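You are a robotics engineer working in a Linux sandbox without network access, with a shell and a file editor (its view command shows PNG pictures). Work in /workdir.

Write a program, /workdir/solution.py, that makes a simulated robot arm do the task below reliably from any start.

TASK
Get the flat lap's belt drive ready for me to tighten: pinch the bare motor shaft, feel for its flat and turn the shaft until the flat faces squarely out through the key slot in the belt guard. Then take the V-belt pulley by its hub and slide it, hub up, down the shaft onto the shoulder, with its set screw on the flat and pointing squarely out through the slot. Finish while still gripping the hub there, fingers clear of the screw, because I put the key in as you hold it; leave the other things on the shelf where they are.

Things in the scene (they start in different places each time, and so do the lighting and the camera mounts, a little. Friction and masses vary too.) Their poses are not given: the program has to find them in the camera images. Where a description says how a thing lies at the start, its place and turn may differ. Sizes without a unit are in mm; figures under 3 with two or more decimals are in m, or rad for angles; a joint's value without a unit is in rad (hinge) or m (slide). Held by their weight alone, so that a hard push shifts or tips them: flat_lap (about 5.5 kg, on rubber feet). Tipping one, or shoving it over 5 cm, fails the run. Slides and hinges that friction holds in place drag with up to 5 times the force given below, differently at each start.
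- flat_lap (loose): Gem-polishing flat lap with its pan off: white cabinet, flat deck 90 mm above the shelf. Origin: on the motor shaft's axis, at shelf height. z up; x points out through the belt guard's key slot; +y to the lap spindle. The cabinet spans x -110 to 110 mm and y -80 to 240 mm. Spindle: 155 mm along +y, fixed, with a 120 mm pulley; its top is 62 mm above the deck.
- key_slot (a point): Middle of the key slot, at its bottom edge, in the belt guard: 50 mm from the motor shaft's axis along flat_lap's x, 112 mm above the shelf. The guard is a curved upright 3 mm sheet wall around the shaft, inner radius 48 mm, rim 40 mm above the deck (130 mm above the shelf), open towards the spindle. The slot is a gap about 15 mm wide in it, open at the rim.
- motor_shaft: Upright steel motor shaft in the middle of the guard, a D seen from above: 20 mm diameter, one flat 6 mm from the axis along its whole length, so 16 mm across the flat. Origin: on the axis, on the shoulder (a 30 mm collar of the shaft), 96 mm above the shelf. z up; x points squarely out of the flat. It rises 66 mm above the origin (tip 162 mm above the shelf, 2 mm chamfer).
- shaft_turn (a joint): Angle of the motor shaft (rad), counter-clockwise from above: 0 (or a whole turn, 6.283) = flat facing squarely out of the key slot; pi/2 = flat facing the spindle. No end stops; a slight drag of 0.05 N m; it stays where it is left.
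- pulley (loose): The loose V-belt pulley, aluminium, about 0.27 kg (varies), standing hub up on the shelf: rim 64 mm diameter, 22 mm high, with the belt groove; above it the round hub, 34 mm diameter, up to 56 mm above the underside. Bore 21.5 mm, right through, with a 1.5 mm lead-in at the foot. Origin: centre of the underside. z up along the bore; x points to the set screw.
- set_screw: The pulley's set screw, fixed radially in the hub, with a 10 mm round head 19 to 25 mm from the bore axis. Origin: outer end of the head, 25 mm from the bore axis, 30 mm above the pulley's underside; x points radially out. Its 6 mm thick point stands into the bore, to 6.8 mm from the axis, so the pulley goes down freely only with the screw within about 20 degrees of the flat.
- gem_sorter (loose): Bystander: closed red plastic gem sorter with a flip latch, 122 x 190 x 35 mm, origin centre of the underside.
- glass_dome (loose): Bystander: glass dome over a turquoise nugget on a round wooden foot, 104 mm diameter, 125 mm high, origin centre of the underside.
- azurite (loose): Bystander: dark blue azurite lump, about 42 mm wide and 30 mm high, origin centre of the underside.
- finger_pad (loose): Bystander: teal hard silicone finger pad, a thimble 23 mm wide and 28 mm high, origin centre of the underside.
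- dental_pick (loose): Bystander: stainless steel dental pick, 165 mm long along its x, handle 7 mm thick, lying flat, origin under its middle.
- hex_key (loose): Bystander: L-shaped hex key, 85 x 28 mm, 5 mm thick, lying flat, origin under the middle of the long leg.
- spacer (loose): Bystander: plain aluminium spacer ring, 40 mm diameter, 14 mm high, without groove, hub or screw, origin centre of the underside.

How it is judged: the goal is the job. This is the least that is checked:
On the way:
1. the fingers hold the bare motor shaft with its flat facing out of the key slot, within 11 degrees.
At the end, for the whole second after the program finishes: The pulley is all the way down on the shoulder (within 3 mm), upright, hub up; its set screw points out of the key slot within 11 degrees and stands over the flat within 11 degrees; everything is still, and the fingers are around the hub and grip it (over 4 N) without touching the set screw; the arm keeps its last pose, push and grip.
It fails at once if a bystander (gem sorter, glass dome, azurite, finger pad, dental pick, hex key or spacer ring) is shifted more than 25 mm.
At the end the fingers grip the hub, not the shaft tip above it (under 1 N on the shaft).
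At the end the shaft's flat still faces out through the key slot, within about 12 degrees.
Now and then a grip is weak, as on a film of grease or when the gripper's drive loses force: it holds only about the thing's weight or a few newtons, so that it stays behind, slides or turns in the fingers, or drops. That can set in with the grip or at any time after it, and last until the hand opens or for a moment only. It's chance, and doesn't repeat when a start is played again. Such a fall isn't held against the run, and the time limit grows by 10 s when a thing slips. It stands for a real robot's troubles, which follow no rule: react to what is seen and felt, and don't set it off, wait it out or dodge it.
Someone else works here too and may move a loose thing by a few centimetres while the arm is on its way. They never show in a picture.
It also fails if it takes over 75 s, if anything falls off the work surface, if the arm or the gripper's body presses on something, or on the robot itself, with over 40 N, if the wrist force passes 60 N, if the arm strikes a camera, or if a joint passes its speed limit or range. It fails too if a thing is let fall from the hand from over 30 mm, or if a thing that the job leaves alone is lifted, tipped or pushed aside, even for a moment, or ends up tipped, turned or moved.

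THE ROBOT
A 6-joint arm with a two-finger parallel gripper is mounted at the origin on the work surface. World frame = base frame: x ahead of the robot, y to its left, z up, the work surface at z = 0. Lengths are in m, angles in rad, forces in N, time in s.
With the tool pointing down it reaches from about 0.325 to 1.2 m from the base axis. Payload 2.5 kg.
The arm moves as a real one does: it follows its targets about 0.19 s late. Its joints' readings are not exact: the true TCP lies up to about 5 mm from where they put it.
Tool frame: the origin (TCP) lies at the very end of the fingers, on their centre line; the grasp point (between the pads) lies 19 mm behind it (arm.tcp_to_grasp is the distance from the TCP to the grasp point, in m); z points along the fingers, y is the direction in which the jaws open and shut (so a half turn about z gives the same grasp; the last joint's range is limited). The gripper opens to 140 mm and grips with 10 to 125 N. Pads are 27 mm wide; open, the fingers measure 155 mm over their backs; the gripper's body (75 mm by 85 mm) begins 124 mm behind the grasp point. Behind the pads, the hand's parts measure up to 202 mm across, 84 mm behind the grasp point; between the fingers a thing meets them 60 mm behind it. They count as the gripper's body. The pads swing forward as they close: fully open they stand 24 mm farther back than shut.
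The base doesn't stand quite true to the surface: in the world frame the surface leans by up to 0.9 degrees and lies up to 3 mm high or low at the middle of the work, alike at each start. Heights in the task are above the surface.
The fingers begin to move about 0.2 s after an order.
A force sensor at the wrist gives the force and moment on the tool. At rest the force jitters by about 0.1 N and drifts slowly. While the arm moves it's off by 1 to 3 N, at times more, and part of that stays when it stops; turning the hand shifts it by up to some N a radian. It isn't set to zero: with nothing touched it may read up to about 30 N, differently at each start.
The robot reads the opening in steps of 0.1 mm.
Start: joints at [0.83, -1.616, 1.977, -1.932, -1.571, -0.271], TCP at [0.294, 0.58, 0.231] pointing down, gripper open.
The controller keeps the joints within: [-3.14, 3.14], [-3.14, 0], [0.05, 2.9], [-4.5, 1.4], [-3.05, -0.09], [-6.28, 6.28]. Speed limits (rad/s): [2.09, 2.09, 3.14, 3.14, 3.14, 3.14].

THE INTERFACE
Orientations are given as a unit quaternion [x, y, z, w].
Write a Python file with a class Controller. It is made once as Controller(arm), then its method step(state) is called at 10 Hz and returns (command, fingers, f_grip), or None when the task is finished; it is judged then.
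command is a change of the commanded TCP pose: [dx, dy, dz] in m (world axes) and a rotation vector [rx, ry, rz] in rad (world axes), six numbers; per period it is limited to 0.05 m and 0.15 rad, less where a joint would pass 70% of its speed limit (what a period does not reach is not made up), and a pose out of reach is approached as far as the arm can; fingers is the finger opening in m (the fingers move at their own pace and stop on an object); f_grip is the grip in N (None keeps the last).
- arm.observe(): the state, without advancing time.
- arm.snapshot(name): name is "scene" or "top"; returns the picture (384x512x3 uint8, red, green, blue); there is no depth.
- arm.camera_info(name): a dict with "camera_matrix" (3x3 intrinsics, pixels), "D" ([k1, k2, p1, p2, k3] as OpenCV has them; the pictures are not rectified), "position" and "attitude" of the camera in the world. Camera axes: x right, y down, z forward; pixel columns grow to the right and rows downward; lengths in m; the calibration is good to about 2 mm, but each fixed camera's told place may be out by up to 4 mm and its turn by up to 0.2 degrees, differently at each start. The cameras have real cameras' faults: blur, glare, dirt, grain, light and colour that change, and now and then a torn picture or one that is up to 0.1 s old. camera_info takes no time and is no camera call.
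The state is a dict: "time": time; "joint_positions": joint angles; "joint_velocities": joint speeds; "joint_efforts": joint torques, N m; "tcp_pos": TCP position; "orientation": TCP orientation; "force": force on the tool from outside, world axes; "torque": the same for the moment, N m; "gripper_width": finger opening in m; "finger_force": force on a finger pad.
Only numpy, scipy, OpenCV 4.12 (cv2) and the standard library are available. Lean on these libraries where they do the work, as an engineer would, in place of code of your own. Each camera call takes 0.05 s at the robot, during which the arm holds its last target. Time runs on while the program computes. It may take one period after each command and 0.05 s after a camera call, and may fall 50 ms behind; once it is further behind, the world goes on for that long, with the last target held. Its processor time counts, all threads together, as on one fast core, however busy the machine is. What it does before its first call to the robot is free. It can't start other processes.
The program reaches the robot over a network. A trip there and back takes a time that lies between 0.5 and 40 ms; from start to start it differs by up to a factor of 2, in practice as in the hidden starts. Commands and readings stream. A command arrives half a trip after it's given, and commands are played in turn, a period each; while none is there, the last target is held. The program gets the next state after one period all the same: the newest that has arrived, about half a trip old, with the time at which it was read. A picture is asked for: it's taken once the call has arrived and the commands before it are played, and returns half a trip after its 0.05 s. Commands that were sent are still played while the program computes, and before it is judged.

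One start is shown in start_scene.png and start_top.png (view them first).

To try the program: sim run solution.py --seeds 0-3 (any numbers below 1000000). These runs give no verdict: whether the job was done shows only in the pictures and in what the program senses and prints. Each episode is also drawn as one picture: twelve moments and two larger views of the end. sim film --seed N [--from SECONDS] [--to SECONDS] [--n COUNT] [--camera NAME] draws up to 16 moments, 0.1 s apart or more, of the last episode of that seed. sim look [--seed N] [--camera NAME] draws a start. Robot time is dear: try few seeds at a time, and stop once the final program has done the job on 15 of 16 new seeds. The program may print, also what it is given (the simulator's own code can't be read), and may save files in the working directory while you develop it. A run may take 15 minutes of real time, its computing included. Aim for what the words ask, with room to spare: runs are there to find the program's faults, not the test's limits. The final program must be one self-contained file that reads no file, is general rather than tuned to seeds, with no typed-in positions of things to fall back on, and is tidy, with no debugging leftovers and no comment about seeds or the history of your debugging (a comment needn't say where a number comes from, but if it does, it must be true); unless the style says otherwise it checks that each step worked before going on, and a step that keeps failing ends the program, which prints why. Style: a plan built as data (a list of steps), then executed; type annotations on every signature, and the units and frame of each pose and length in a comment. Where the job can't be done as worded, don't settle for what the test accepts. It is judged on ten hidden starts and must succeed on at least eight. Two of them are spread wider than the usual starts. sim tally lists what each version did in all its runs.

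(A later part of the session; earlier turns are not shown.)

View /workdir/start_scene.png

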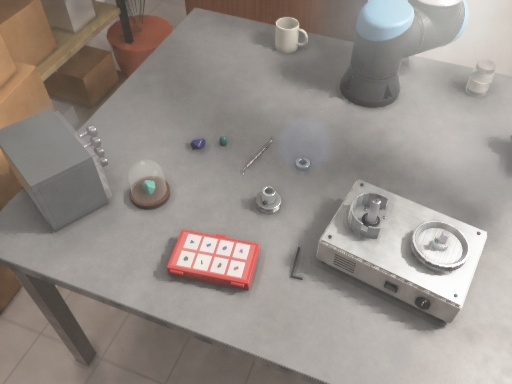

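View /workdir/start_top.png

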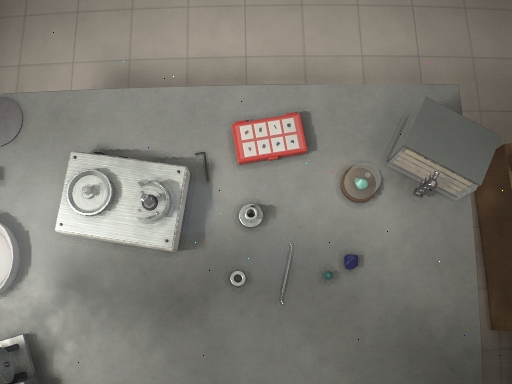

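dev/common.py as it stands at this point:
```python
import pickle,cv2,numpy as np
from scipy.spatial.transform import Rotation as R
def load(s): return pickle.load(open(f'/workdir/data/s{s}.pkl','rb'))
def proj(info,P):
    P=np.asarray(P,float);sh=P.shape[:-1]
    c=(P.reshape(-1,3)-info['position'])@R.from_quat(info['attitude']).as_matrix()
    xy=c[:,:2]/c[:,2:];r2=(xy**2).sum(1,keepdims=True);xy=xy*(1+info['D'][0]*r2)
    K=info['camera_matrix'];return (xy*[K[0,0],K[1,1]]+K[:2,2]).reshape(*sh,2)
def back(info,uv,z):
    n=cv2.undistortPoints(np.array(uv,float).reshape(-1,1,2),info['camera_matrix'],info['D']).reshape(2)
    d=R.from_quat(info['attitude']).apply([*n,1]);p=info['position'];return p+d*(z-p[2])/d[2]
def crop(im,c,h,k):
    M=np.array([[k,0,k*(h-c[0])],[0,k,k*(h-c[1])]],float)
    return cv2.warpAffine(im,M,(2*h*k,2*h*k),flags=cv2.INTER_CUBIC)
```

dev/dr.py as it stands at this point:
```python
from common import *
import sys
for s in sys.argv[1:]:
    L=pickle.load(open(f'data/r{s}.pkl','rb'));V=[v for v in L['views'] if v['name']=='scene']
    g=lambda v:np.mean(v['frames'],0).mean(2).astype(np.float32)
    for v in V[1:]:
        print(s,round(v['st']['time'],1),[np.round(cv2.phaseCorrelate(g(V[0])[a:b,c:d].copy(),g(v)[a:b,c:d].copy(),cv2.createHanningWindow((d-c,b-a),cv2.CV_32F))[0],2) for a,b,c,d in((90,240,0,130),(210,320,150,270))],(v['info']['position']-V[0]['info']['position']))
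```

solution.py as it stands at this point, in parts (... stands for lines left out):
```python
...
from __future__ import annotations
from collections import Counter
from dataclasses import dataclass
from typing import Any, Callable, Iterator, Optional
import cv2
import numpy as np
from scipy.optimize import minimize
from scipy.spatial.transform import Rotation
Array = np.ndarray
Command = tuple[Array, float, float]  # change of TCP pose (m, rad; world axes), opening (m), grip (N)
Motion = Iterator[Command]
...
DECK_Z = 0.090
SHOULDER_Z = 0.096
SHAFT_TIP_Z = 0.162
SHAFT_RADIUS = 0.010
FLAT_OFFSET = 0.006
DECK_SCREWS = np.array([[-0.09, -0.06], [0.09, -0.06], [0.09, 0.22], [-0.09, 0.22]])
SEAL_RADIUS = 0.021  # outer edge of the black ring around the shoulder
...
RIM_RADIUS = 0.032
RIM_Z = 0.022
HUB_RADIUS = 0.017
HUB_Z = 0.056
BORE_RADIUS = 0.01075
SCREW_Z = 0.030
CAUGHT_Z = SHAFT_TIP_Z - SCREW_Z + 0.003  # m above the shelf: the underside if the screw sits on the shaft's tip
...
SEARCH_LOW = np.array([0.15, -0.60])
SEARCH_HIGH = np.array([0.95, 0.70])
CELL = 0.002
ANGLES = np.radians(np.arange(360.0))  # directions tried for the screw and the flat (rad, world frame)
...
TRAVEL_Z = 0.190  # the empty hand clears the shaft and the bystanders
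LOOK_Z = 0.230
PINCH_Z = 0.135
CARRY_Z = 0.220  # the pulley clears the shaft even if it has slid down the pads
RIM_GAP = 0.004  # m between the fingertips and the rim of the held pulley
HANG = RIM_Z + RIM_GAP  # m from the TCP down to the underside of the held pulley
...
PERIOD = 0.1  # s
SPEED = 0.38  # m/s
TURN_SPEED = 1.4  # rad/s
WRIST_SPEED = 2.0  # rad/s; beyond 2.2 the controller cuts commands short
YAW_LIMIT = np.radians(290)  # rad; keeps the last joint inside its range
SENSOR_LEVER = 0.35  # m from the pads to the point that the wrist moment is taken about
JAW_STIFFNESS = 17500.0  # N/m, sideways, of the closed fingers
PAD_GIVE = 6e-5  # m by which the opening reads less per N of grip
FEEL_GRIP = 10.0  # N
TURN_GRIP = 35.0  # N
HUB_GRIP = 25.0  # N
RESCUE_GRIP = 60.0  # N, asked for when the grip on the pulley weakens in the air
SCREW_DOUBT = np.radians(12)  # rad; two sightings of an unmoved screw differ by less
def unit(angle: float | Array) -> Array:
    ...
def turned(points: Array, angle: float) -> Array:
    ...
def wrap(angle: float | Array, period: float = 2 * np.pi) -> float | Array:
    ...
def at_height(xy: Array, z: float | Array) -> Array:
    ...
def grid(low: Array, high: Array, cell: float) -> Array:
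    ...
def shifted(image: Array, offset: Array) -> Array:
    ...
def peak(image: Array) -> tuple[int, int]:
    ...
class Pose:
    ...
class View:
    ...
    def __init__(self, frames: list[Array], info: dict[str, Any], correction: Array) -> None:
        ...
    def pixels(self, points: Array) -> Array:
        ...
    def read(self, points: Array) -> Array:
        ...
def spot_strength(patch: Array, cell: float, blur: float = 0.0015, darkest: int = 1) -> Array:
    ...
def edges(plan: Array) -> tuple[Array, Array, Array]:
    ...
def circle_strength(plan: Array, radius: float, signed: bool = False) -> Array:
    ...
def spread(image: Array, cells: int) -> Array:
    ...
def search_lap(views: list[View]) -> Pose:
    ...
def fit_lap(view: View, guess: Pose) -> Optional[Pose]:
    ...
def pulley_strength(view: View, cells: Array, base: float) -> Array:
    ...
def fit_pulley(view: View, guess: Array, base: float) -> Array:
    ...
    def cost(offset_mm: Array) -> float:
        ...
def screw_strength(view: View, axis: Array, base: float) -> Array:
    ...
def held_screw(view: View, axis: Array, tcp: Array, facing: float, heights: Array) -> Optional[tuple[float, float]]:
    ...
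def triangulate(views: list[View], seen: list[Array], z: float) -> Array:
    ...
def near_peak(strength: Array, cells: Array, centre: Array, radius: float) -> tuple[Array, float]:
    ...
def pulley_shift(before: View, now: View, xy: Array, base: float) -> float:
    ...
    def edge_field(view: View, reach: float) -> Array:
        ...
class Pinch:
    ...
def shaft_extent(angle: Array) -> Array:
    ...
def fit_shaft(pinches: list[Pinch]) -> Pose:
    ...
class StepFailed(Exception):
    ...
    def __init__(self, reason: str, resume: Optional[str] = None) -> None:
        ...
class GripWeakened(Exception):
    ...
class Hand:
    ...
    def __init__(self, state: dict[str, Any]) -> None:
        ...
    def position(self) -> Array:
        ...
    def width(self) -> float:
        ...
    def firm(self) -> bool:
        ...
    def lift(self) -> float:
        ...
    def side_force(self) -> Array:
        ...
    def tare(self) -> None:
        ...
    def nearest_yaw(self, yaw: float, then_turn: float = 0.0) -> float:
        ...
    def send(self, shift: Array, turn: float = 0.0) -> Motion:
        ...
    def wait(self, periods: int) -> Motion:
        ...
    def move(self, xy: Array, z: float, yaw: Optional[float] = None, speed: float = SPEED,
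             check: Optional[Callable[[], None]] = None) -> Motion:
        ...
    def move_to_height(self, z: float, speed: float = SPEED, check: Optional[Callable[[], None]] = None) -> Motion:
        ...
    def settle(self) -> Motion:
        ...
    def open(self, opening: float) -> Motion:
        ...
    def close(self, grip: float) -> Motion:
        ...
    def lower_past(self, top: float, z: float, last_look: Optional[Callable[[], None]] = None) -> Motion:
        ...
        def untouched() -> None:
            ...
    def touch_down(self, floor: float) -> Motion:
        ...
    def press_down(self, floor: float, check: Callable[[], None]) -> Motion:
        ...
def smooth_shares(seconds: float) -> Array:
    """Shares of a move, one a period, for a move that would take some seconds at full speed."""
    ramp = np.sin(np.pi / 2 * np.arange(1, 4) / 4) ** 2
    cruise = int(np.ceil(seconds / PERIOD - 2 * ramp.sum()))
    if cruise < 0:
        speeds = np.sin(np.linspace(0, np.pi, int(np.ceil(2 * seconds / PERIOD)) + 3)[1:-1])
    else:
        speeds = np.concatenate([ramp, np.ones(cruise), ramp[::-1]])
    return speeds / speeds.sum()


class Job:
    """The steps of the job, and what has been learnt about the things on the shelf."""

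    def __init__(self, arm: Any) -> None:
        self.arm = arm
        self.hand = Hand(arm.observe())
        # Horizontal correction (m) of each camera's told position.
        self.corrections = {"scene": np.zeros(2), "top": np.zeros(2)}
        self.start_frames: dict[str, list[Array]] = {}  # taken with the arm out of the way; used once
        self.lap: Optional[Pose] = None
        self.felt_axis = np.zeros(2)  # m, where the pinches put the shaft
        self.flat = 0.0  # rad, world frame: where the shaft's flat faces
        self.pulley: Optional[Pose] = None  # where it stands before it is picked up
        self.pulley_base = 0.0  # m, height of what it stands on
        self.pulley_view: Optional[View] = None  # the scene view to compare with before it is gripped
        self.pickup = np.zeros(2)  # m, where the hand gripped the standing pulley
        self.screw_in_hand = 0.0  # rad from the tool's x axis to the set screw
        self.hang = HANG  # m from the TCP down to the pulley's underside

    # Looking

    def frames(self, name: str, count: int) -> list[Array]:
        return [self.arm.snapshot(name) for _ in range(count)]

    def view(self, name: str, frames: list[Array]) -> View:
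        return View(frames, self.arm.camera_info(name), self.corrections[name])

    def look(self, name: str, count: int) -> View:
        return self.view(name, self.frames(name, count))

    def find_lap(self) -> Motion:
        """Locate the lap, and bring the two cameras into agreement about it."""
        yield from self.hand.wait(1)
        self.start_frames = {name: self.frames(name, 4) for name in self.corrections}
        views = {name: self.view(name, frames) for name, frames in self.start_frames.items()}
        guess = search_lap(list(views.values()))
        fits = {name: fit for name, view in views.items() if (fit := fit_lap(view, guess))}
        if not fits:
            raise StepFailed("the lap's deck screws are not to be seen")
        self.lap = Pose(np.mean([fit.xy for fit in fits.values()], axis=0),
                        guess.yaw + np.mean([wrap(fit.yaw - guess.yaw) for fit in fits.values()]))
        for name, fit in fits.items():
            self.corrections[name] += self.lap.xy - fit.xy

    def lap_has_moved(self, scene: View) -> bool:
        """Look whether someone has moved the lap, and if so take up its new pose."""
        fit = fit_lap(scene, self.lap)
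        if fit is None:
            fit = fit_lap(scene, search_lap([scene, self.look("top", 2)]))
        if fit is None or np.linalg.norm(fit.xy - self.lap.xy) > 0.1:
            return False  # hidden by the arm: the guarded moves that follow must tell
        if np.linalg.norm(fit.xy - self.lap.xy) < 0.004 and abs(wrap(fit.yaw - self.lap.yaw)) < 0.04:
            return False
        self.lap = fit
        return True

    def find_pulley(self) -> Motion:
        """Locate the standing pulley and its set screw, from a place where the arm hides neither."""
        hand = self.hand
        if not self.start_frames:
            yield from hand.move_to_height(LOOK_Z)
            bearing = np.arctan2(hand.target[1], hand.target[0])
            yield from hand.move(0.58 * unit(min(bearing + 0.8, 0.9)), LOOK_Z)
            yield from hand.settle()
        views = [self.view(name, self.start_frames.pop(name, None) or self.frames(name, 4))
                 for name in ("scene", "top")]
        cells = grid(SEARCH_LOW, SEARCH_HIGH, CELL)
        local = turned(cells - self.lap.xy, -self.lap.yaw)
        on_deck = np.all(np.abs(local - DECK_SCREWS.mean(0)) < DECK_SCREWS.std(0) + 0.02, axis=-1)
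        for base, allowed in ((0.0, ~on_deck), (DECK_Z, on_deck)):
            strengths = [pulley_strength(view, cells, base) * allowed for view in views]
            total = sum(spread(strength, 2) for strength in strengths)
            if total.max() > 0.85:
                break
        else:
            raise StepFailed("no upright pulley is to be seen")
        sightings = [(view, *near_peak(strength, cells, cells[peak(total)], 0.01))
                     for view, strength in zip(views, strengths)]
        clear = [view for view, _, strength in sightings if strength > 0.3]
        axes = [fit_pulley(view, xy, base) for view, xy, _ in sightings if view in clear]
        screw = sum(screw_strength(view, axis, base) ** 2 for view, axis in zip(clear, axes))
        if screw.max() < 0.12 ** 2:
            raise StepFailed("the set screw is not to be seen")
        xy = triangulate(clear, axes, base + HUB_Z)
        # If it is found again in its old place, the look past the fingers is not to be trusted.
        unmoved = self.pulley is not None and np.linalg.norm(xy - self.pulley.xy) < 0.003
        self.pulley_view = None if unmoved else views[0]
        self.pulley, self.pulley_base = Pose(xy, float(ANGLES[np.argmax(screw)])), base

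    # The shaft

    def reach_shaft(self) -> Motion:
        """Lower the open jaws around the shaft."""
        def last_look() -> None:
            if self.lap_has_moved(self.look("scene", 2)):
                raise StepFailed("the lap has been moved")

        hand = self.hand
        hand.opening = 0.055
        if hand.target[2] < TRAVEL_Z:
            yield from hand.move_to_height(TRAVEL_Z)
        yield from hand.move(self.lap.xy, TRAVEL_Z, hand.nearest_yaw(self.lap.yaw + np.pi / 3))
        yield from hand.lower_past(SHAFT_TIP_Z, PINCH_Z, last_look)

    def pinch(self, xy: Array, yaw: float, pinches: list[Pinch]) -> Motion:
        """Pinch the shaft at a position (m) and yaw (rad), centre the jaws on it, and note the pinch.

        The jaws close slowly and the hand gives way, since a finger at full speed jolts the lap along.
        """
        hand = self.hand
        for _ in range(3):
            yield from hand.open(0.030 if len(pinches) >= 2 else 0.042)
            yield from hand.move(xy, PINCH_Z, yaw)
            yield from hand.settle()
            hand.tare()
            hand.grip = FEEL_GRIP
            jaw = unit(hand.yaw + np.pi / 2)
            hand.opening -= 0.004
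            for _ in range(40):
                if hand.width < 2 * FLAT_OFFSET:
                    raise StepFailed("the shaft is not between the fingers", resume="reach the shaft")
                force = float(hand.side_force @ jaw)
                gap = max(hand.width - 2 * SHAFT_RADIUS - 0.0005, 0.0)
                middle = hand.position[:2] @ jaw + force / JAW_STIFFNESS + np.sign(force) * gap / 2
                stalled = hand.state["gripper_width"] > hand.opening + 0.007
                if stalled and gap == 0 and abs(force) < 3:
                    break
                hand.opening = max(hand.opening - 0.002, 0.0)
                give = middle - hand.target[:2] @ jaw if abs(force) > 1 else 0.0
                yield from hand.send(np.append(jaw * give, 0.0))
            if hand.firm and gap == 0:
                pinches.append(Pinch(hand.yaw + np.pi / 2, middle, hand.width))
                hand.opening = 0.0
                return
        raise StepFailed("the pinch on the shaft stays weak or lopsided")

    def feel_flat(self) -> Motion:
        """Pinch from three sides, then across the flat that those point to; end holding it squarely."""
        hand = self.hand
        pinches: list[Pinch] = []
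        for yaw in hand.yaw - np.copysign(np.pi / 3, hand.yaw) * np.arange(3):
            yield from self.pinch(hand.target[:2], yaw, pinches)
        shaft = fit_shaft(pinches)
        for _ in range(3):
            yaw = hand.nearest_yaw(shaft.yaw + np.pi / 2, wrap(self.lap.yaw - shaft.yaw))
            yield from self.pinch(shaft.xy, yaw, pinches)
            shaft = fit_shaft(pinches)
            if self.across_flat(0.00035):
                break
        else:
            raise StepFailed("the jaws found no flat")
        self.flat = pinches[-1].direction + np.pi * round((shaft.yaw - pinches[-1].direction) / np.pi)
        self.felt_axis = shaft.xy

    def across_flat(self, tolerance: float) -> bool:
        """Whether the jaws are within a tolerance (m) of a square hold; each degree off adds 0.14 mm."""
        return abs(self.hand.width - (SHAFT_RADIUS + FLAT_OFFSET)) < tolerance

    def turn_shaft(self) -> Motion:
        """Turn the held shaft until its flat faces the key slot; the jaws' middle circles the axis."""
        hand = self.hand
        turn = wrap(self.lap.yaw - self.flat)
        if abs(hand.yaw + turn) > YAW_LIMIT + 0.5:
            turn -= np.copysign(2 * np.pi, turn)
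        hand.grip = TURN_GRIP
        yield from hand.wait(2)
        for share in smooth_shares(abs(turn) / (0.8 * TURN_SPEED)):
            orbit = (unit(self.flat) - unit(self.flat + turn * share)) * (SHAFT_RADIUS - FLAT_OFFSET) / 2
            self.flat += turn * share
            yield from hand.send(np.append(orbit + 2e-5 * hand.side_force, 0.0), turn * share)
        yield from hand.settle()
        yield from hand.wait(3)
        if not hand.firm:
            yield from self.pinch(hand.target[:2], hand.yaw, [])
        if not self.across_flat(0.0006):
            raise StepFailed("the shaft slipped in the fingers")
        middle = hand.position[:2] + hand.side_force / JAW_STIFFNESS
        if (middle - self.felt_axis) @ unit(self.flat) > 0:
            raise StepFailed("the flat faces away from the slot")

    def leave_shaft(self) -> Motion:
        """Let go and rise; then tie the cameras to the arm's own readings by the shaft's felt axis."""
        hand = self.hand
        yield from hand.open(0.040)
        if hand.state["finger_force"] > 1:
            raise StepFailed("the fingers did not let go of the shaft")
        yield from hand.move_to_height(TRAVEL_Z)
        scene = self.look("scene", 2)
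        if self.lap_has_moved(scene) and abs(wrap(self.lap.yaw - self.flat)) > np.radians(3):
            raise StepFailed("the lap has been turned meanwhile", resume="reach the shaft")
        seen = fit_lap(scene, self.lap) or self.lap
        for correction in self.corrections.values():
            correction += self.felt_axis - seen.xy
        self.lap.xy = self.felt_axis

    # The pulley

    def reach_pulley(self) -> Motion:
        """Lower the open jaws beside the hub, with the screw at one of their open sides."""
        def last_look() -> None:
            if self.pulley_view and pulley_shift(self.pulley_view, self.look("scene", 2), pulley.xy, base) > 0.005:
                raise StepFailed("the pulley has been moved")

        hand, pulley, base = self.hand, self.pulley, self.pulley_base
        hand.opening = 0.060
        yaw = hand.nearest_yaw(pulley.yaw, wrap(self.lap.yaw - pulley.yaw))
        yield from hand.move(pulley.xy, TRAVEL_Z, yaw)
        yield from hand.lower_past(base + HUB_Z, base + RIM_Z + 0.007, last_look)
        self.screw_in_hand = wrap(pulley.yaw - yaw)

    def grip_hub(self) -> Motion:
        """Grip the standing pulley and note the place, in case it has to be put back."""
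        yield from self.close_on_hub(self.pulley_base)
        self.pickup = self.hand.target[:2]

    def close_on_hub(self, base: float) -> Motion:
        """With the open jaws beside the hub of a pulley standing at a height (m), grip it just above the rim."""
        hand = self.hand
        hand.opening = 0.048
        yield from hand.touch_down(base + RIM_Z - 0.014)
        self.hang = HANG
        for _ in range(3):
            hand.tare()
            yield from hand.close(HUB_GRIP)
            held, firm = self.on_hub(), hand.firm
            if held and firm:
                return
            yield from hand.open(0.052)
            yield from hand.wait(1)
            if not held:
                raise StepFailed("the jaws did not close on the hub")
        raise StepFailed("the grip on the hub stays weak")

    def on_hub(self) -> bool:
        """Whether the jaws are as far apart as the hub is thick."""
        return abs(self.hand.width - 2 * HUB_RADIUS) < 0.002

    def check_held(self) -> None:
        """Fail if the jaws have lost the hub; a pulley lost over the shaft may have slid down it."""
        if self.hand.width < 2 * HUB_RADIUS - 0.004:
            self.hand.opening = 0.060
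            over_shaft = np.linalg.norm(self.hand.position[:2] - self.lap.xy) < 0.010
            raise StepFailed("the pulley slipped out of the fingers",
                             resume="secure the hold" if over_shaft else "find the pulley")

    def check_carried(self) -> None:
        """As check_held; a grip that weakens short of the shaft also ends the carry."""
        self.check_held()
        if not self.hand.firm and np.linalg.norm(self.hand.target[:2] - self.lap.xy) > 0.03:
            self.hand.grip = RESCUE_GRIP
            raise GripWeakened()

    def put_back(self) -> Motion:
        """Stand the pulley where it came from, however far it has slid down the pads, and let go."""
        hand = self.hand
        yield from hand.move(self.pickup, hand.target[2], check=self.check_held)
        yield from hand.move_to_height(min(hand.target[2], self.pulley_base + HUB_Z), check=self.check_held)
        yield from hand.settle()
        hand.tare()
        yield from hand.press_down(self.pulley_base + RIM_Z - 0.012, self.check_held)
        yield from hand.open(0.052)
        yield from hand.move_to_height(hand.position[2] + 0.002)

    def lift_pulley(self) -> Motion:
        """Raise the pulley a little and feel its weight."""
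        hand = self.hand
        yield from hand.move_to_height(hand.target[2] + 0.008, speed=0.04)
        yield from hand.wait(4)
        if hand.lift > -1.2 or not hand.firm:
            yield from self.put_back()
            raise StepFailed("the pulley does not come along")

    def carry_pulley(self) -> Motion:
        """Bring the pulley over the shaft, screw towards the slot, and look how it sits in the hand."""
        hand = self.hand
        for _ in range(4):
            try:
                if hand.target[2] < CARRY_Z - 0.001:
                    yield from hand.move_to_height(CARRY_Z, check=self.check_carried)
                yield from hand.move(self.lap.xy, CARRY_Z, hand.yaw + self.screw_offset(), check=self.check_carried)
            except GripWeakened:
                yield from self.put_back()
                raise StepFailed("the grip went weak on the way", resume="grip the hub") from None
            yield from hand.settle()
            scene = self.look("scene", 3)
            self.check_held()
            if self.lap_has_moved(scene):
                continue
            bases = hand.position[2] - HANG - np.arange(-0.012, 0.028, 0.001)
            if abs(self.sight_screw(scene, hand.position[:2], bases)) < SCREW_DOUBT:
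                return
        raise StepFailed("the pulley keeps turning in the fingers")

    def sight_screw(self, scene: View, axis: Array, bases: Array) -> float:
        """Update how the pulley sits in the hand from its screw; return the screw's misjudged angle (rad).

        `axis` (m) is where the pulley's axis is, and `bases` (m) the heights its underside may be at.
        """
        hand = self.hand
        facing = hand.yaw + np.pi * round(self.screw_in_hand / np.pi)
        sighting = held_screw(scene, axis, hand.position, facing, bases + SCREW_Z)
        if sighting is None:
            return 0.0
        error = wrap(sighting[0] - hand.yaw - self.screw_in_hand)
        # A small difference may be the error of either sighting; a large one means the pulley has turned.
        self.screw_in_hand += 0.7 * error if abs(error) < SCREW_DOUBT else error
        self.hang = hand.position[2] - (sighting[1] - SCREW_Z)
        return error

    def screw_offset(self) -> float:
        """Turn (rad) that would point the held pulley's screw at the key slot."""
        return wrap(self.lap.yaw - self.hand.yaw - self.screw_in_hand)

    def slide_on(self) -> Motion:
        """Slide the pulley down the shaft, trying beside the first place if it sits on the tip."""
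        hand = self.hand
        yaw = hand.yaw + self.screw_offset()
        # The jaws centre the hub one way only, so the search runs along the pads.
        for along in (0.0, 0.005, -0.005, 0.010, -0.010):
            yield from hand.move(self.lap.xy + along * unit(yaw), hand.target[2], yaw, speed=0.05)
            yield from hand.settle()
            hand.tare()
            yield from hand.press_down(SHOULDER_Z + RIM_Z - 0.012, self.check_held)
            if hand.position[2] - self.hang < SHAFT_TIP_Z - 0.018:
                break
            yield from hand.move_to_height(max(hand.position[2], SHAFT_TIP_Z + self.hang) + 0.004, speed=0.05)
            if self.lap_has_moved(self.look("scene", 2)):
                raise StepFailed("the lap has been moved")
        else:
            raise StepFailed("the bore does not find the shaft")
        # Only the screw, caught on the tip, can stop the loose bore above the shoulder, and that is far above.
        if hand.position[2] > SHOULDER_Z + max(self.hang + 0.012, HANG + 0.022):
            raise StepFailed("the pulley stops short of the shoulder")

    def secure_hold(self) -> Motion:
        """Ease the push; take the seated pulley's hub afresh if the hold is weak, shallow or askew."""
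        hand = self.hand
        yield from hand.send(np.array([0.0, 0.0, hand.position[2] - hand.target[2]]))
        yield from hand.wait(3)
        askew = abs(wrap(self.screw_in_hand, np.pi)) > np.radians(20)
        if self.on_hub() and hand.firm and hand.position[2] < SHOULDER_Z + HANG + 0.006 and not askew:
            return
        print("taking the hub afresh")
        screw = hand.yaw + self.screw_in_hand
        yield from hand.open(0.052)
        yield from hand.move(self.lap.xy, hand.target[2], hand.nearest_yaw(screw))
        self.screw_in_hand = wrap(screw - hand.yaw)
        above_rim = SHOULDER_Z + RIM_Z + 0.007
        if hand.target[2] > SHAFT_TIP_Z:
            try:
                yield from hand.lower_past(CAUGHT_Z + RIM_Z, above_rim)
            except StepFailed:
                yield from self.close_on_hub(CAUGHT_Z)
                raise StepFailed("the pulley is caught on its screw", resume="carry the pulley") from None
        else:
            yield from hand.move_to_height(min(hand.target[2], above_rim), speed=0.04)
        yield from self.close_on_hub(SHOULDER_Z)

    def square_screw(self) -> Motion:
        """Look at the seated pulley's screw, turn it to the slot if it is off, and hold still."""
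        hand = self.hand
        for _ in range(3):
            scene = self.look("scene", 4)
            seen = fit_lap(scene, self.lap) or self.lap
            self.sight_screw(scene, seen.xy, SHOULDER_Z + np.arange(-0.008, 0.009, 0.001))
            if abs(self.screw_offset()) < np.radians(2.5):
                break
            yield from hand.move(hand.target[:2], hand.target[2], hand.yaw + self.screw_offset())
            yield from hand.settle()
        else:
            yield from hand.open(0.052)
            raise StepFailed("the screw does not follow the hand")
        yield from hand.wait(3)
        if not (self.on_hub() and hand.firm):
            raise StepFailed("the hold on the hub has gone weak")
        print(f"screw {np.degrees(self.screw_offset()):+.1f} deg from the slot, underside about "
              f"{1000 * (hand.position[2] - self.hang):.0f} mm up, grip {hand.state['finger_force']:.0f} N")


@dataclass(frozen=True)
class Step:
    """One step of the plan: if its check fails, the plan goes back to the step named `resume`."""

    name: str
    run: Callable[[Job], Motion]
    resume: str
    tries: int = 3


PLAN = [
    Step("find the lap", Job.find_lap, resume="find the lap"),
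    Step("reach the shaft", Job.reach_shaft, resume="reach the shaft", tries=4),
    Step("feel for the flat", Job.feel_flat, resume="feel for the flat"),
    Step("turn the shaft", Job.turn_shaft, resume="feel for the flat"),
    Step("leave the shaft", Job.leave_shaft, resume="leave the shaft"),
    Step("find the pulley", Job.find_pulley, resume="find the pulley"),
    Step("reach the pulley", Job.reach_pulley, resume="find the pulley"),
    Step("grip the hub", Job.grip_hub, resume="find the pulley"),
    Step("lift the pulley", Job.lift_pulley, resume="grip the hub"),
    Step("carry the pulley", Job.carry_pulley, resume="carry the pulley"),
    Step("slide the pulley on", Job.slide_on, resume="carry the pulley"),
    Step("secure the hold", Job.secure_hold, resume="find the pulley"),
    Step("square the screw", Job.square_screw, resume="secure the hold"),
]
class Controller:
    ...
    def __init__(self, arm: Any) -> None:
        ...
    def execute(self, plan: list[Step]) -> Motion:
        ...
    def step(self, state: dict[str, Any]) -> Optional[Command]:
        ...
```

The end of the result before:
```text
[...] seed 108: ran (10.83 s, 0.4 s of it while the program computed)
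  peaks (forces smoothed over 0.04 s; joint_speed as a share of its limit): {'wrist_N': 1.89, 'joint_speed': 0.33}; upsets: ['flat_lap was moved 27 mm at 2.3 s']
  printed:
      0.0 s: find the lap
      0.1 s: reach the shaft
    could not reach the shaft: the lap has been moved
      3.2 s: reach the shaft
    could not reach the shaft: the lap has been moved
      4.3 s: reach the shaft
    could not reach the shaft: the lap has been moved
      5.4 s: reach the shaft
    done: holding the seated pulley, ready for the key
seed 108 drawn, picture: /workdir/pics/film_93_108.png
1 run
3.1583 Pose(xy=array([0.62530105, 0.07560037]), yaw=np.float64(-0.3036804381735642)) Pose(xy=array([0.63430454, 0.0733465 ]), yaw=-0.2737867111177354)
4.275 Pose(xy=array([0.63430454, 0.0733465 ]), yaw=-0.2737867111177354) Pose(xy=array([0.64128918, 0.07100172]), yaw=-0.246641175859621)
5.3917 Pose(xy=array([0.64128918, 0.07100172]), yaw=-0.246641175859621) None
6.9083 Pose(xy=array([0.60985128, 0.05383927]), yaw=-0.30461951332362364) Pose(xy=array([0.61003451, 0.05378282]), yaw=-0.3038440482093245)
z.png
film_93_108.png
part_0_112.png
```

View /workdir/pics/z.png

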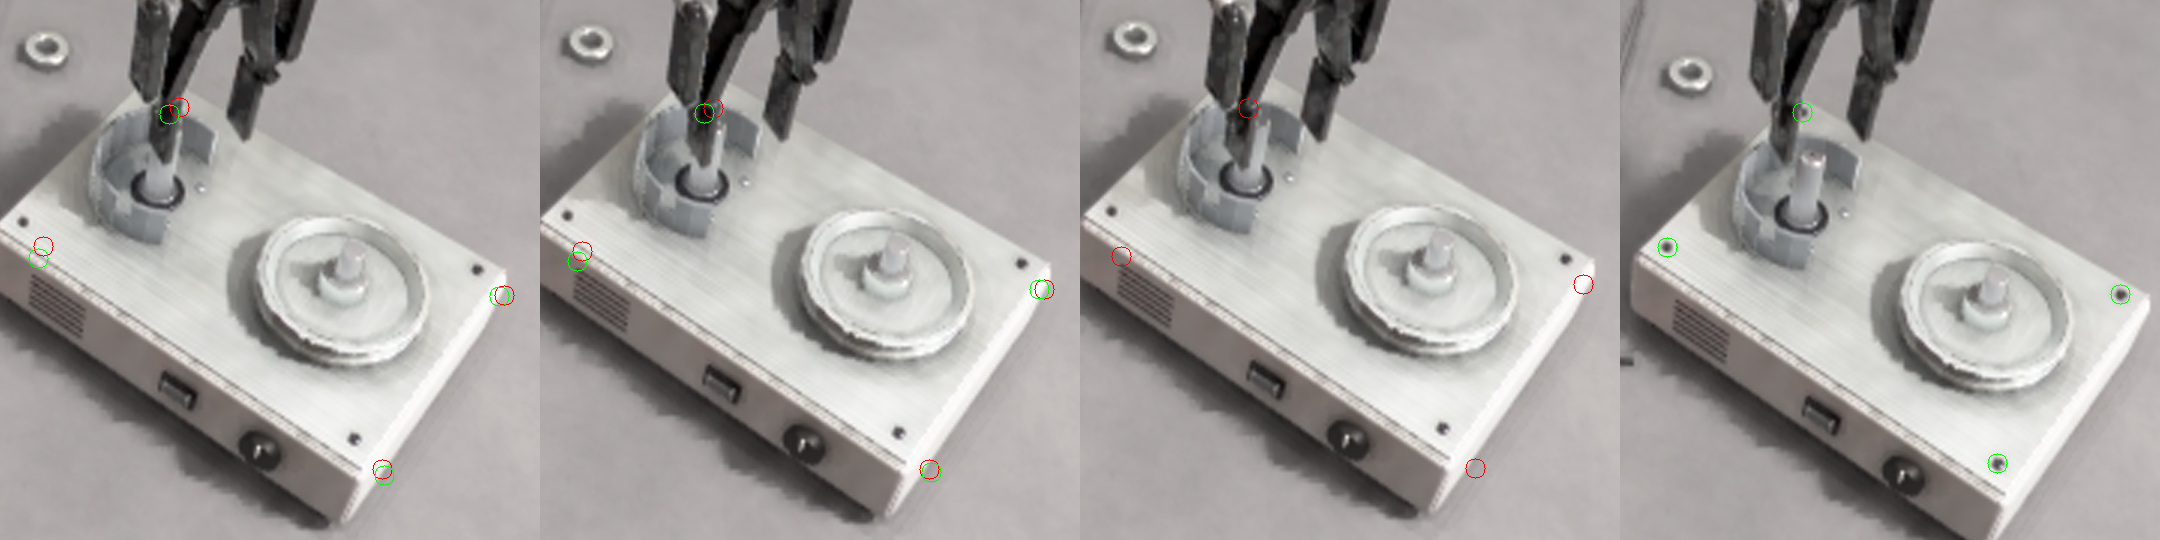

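```bash
cd /workdir; python3 - <<'E'
s=open('solution.py').read()
i=s.index('        fit = fit_lap(scene, self.lap)\n        if fit is None:');j=s.index('        self.lap = fit\n')
s=s[:i]+'''        def in_place(fit: Pose) -> bool:
            return np.linalg.norm(fit.xy - self.lap.xy) < 0.004 and abs(wrap(fit.yaw - self.lap.yaw)) < 0.04

        # A fit near the old pose can only confirm it: once the lap has gone, other dark spots would be taken.
        fit = fit_lap(scene, self.lap)
        if fit and in_place(fit):
            return False
        fit = fit_lap(scene, search_lap([scene, self.look("top", 2)]))
        if fit is None or np.linalg.norm(fit.xy - self.lap.xy) > 0.1:
            return False  # hidden by the arm: the guarded moves that follow must tell
        if in_place(fit):
            return False
'''+s[j:]
open('solution.py','w').write(s)
E
cat > dev/lm2.py <<'E'
from common import *
import sys;sys.path.insert(0,'/workdir')
from solution import *
rng=np.random.default_rng(0);n=bad=0
for s in (108,1,2,3,4,6,7,8,9,10,11,12,13,14,15,16,17):
    L=pickle.load(open(f'data/r{s}.pkl','rb'));out=[]
    for v in L['views']:
        if v['name']=='scene' and v['lap'] and v['fn'] in('last_look','carry_pulley'):
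            V=View(v['frames'],v['info'],v['corr']);f=fit_lap(V,search_lap([V]));out.append(f and round(float(np.linalg.norm(f.xy-v['lap'][0]))*1e3,1))
            for k in range(12):
                g=Pose(f.xy+rng.uniform(.015,.04)*unit(rng.uniform(0,7)),f.yaw);h=fit_lap(V,g);n+=1;bad+=bool(h and np.linalg.norm(h.xy-g.xy)<.004 and abs(wrap(h.yaw-g.yaw))<.04)
    print(s,out)
print('false in-place',bad,'of',n)
E
python3 dev/lm2.py
```

View /workdir/pics/part_0_112.png

```text
108 [26.6, 31.2, 35.8, 0.2]
1 [0.0, 0.1, 0.1]
2 [0.0]
3 [0.0]
4 [0.5, 0.0]
6 [0.2, 0.2]
7 [0.0, 0.2]
8 [15.4, 3.9, 0.1]
9 [21.6, 0.1, 0.0]
10 [0.5, 0.6]
11 [1.1, 0.9]
12 [0.5, 0.3, 0.3]
13 [31.9, 0.5, 0.0, 0.3]
14 [0.1, 0.0, 0.1]
15 [0.5, 0.6, 0.0]
16 [20.0, 0.6, 0.3, 0.1]
17 [0.4, 0.1, 0.0]
false in-place 2 of 540
```

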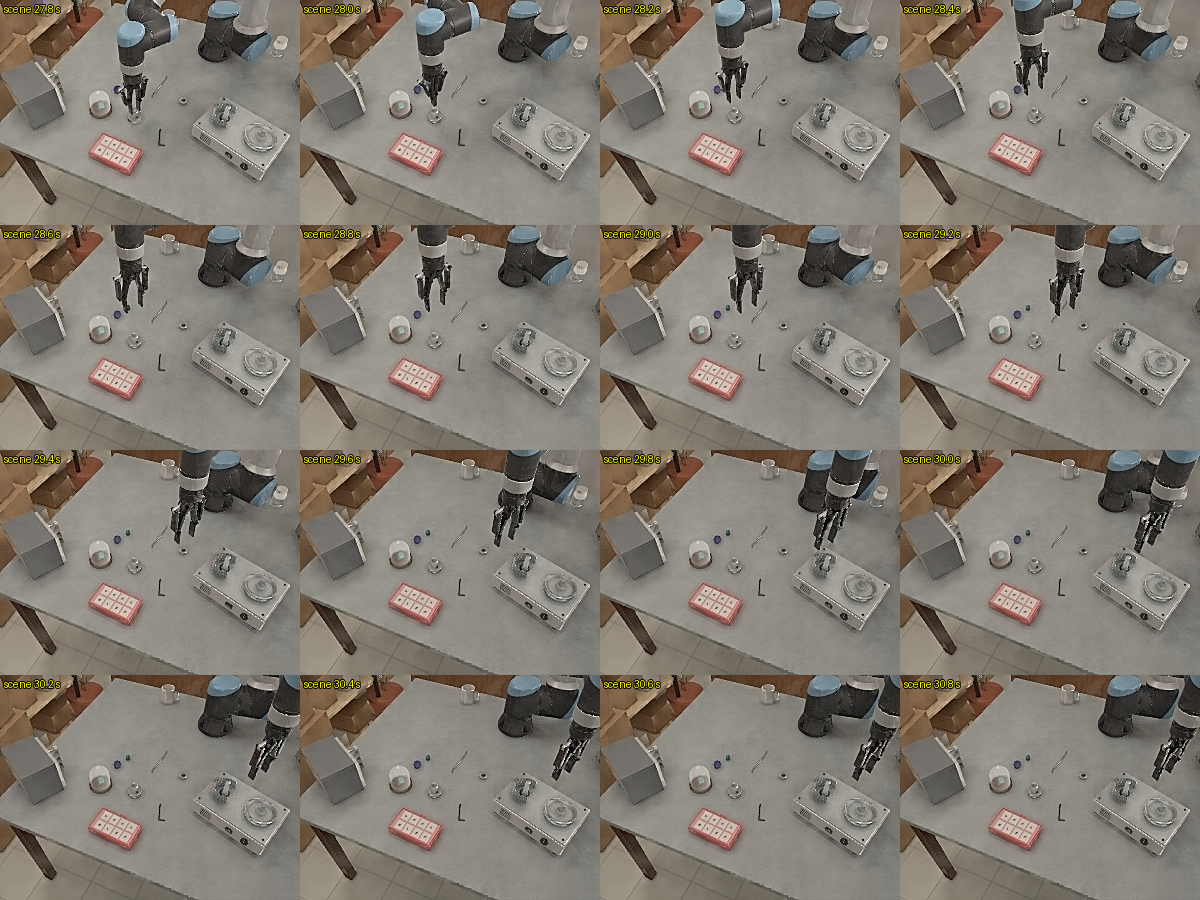

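```bash
cd /workdir; python3 - <<'E'
s=open('solution.py').read()
i=s.index('        def in_place(fit');j=s.index('        self.lap = fit\n')
s=s[:i]+'''        top = self.look("top", 2)
        guess = search_lap([scene, top])
        fit = fit_lap(scene, guess) or fit_lap(top, guess)
        if fit is None or np.linalg.norm(fit.xy - self.lap.xy) > 0.1 or abs(wrap(fit.yaw - self.lap.yaw)) > 1:
            return False  # hidden by the arm: the guarded moves that follow must tell
        if np.linalg.norm(fit.xy - self.lap.xy) < 0.007 and abs(wrap(fit.yaw - self.lap.yaw)) < 0.06:
            return False
'''+s[j:]
s=s.replace('''count: int) -> list[Array]:
''','''count: int) -> list[Array]:
        """Some pictures in a row from one camera."""
''').replace('''frames: list[Array]) -> View:
''','''frames: list[Array]) -> View:
        """A camera's pictures averaged, with its position corrected as far as is known."""
''').replace('''count: int) -> View:
''','''count: int) -> View:
        """A fresh view from some pictures."""
''')
open('solution.py','w').write(s)
E
sim run solution.py --seeds 116-123 | grep -v " s: \|drawn\|printed"
```

```text
seed 116: ran (49.23 s, 1.03 s of it while the program computed)
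  peaks (forces smoothed over 0.04 s; joint_speed as a share of its limit): {'wrist_N': 21.81, 'joint_speed': 0.41}
    screw +1.4 deg from the slot, underside about 95 mm up, grip 25 N
    done: holding the seated pulley, ready for the key
seed 117: ran (48.54 s, 1.2 s of it while the program computed)
  peaks (forces smoothed over 0.04 s; joint_speed as a share of its limit): {'wrist_N': 20.74, 'joint_speed': 0.55}; upsets: ['flat_lap was moved 29 mm at 2.2 s']
    could not reach the shaft: the lap has been moved
    screw +1.4 deg from the slot, underside about 93 mm up, grip 25 N
    done: holding the seated pulley, ready for the key
seed 118: ran (49.93 s, 1.19 s of it while the program computed)
  peaks (forces smoothed over 0.04 s; joint_speed as a share of its limit): {'wrist_N': 18.04, 'joint_speed': 0.62}; upsets: ['flat_lap was moved 15 mm at 2.2 s']
    could not reach the shaft: the lap has been moved
    screw -0.0 deg from the slot, underside about 93 mm up, grip 25 N
    done: holding the seated pulley, ready for the key
seed 119: ran (55.19 s, 1.21 s of it while the program computed)
  peaks (forces smoothed over 0.04 s; joint_speed as a share of its limit): {'wrist_N': 23.02, 'joint_speed': 0.57}; upsets: ['flat_lap was moved 27 mm at 2.4 s']
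    could not reach the shaft: the lap has been moved
    could not lift the pulley: the pulley does not come along
    screw +0.6 deg from the slot, underside about 95 mm up, grip 25 N
    done: holding the seated pulley, ready for the key
seed 120: ran (47.6 s, 0.96 s of it while the program computed)
  peaks (forces smoothed over 0.04 s; joint_speed as a share of its limit): {'wrist_N': 16.74, 'joint_speed': 0.48}
    screw -1.1 deg from the slot, underside about 96 mm up, grip 25 N
    done: holding the seated pulley, ready for the key
seed 121: ran (50.1 s, 1.15 s of it while the program computed)
  peaks (forces smoothed over 0.04 s; joint_speed as a share of its limit): {'wrist_N': 18.3, 'joint_speed': 0.49}; upsets: ['flat_lap was moved 15 mm at 2.4 s']
    could not reach the shaft: the lap has been moved
    screw -0.4 deg from the slot, underside about 93 mm up, grip 28 N
    done: holding the seated pulley, ready for the key
seed 122: ran (51.83 s, 1.19 s of it while the program computed)
  peaks (forces smoothed over 0.04 s; joint_speed as a share of its limit): {'wrist_N': 19.06, 'joint_speed': 0.57}; upsets: ['flat_lap was moved 25 mm at 2.1 s']
    could not reach the shaft: the lap has been moved
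    screw +0.0 deg from the slot, underside about 95 mm up, grip 25 N
    done: holding the seated pulley, ready for the key
seed 123: ran (49.12 s, 1.19 s of it while the program computed)
  peaks (forces smoothed over 0.04 s; joint_speed as a share of its limit): {'wrist_N': 34.3, 'joint_speed': 0.43}; upsets: ['flat_lap was moved 18 mm at 1.9 s']
    could not reach the shaft: the lap has been moved
    screw +0.8 deg from the slot, underside about 94 mm up, grip 25 N
    done: holding the seated pulley, ready for the key
8 run
```

```bash
cd /workdir; sim run solution.py --seeds 124-131 | grep -v " s: \|drawn\|printed"; sim tally | tail -2; grep -n "DBG\|seed\|open(.*['\"]" solution.py; python3 -c "
import cv2,glob,numpy as np
ims=[]
for s in range(116,132):
    im=cv2.imread(sorted(glob.glob(f'pics/film_*_{s}.png'))[-1])[675:,600:][130:380,290:590]
    im=cv2.resize(im,None,fx=1.6,fy=1.6,interpolation=cv2.INTER_CUBIC);cv2.putText(im,str(s),(5,20),0,.7,(0,255,255),2);ims.append(im)
cv2.imwrite('pics/ends.png',np.vstack([np.hstack(ims[i:i+4]) for i in range(0,16,4)]))"
```

View /workdir/pics/ends.png

```text
seed 124: ran (54.01 s, 0.98 s of it while the program computed)
  peaks (forces smoothed over 0.04 s; joint_speed as a share of its limit): {'wrist_N': 29.29, 'joint_speed': 0.41}
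    could not lift the pulley: the pulley does not come along
    taking the hub afresh
    screw +2.1 deg from the slot, underside about 95 mm up, grip 25 N
    done: holding the seated pulley, ready for the key
seed 125: ran (50.73 s, 1.39 s of it while the program computed)
  peaks (forces smoothed over 0.04 s; joint_speed as a share of its limit): {'wrist_N': 21.6, 'joint_speed': 0.41}; upsets: ['flat_lap was moved 32 mm at 2.5 s']
    could not reach the shaft: the lap has been moved
    screw -1.6 deg from the slot, underside about 95 mm up, grip 25 N
    done: holding the seated pulley, ready for the key
seed 126: ran (48.51 s, 1.18 s of it while the program computed)
  peaks (forces smoothed over 0.04 s; joint_speed as a share of its limit): {'wrist_N': 23.54, 'joint_speed': 0.41}; upsets: ['flat_lap was moved 18 mm at 2.1 s']
    could not reach the shaft: the lap has been moved
    screw +0.4 deg from the slot, underside about 98 mm up, grip 25 N
    done: holding the seated pulley, ready for the key
seed 127: ran (47.34 s, 1.02 s of it while the program computed)
  peaks (forces smoothed over 0.04 s; joint_speed as a share of its limit): {'wrist_N': 25.78, 'joint_speed': 0.43}
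    screw +1.2 deg from the slot, underside about 96 mm up, grip 25 N
    done: holding the seated pulley, ready for the key
seed 128: ran (45.76 s, 0.96 s of it while the program computed)
  peaks (forces smoothed over 0.04 s; joint_speed as a share of its limit): {'wrist_N': 19.97, 'joint_speed': 0.56}
    screw -2.2 deg from the slot, underside about 95 mm up, grip 25 N
    done: holding the seated pulley, ready for the key
seed 129: ran (46.54 s, 0.97 s of it while the program computed)
  peaks (forces smoothed over 0.04 s; joint_speed as a share of its limit): {'wrist_N': 25.27, 'joint_speed': 0.41}
    screw -0.8 deg from the slot, underside about 94 mm up, grip 25 N
    done: holding the seated pulley, ready for the key
seed 130: ran (54.04 s, 1.15 s of it while the program computed)
  peaks (forces smoothed over 0.04 s; joint_speed as a share of its limit): {'wrist_N': 31.04, 'joint_speed': 0.41}; upsets: ['flat_lap was moved 34 mm at 2.2 s']
    could not reach the shaft: the lap has been moved
    could not lift the pulley: the pulley does not come along
    screw -0.4 deg from the slot, underside about 94 mm up, grip 25 N
    done: holding the seated pulley, ready for the key
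seed 131: ran (46.87 s, 0.97 s of it while the program computed)
  peaks (forces smoothed over 0.04 s; joint_speed as a share of its limit): {'wrist_N': 28.53, 'joint_speed': 0.41}
    screw +1.8 deg from the slot, underside about 92 mm up, grip 25 N
    done: holding the seated pulley, ready for the key
8 run
version 12, dev/dbg.py: 1 runs, on seeds 108; peak wrist force 2 N, highest fall 0 mm, largest shift of a thing to be left alone 0 mm
version 13, solution.py as it stands: 16 runs, on seeds 116-131; peak wrist force 34 N, highest fall 0 mm, largest shift of a thing to be left alone 0 mm
```

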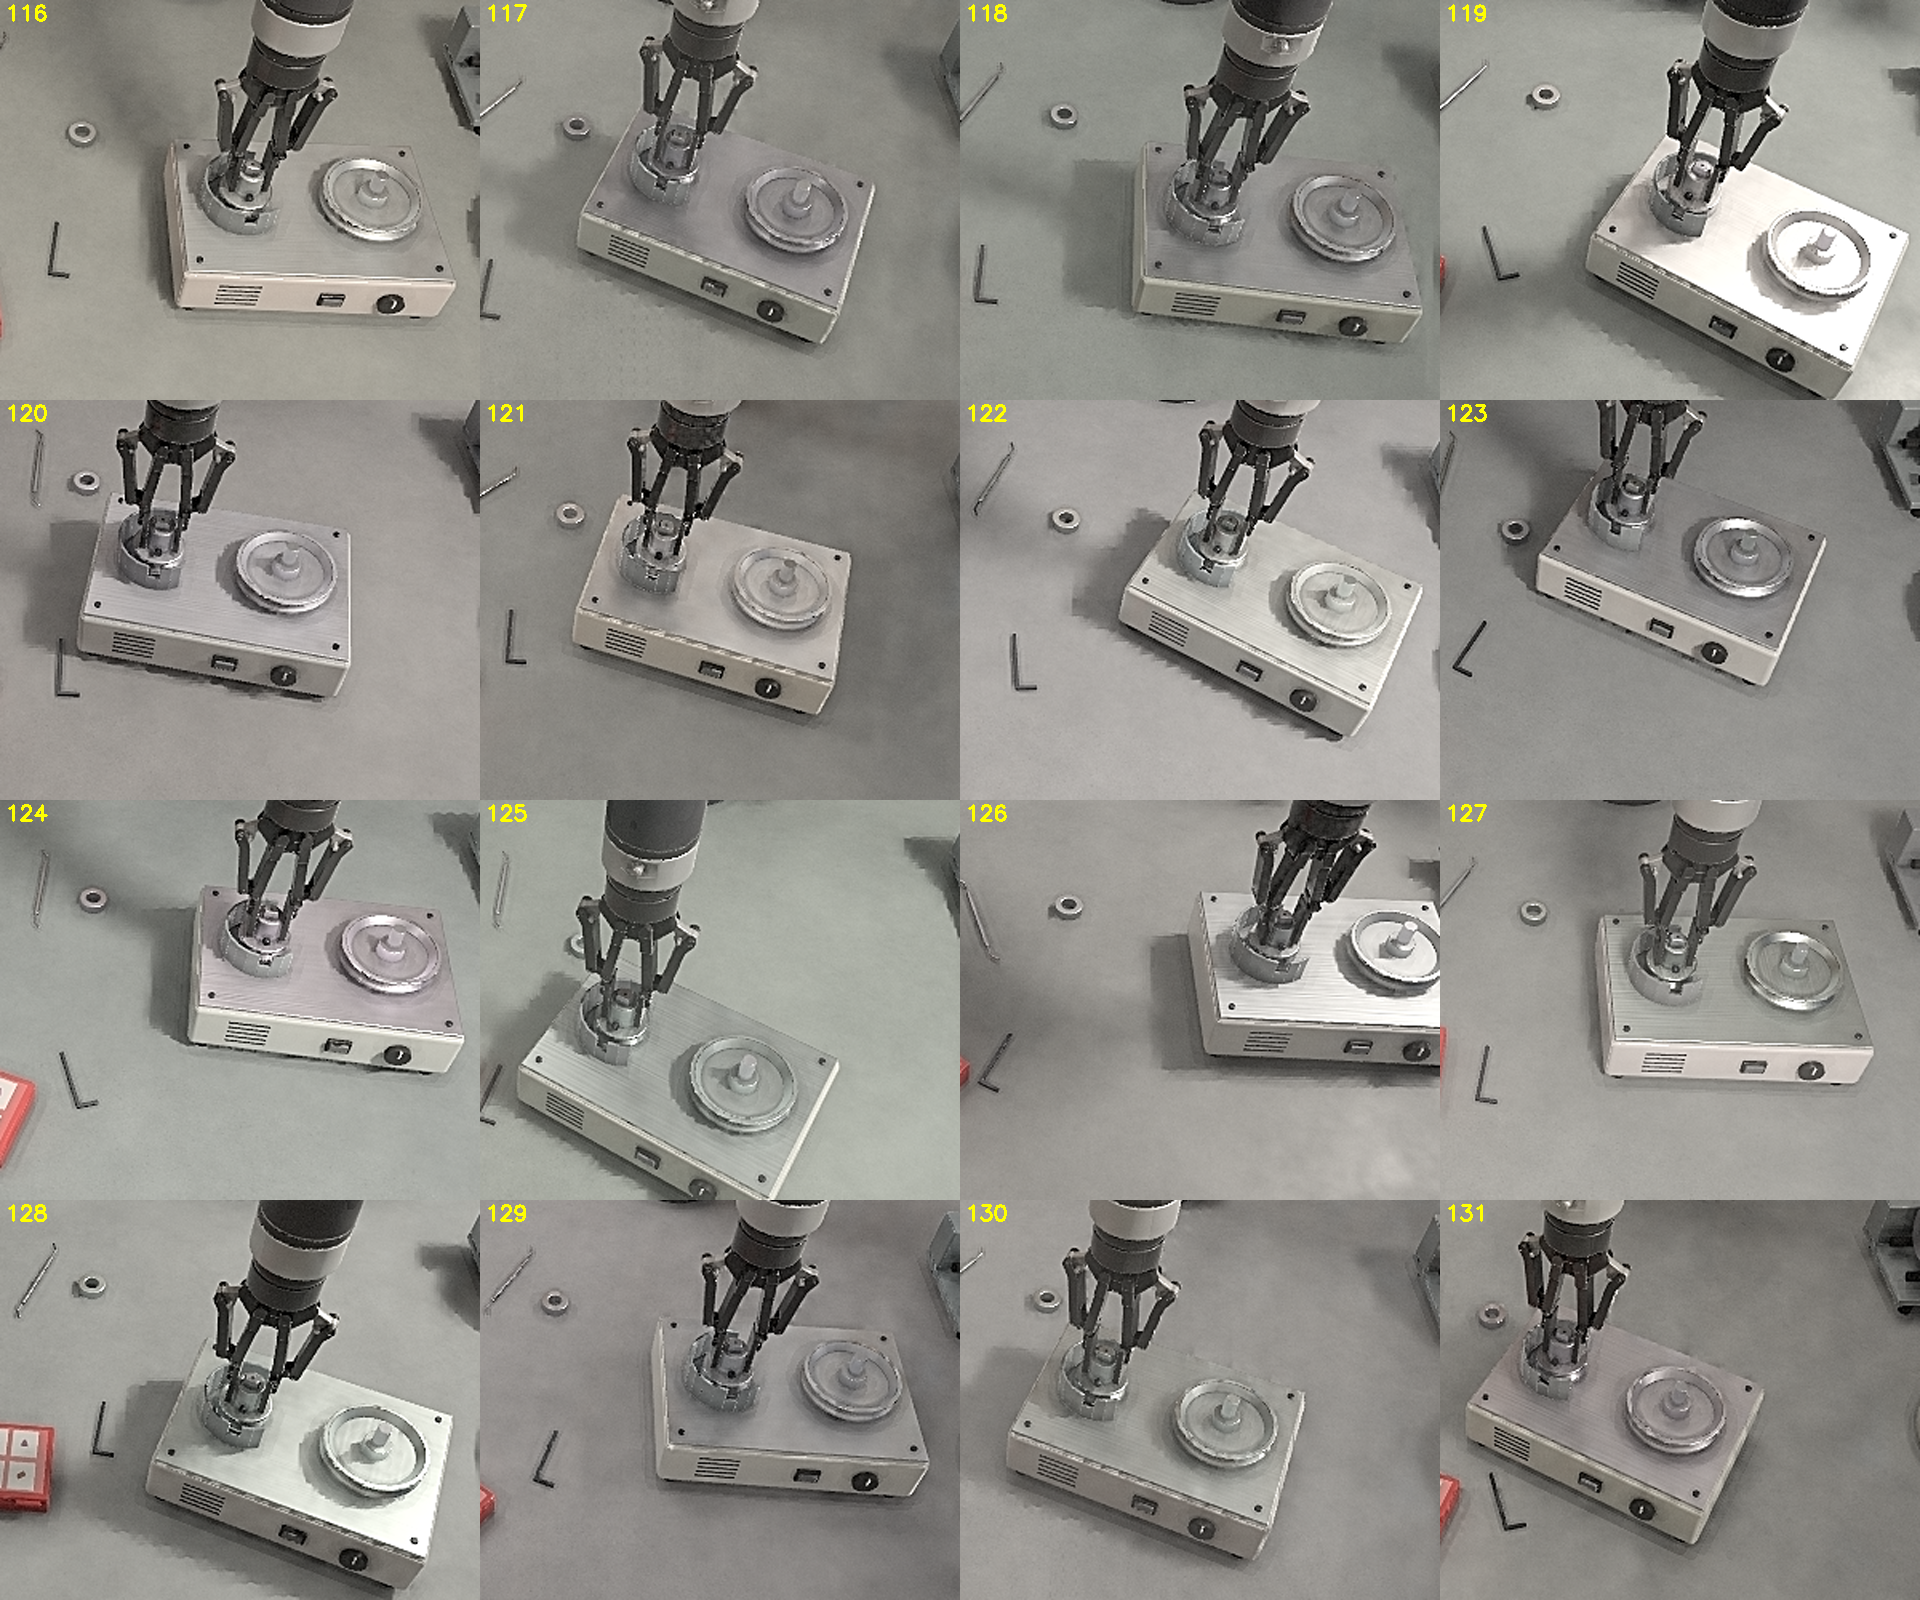

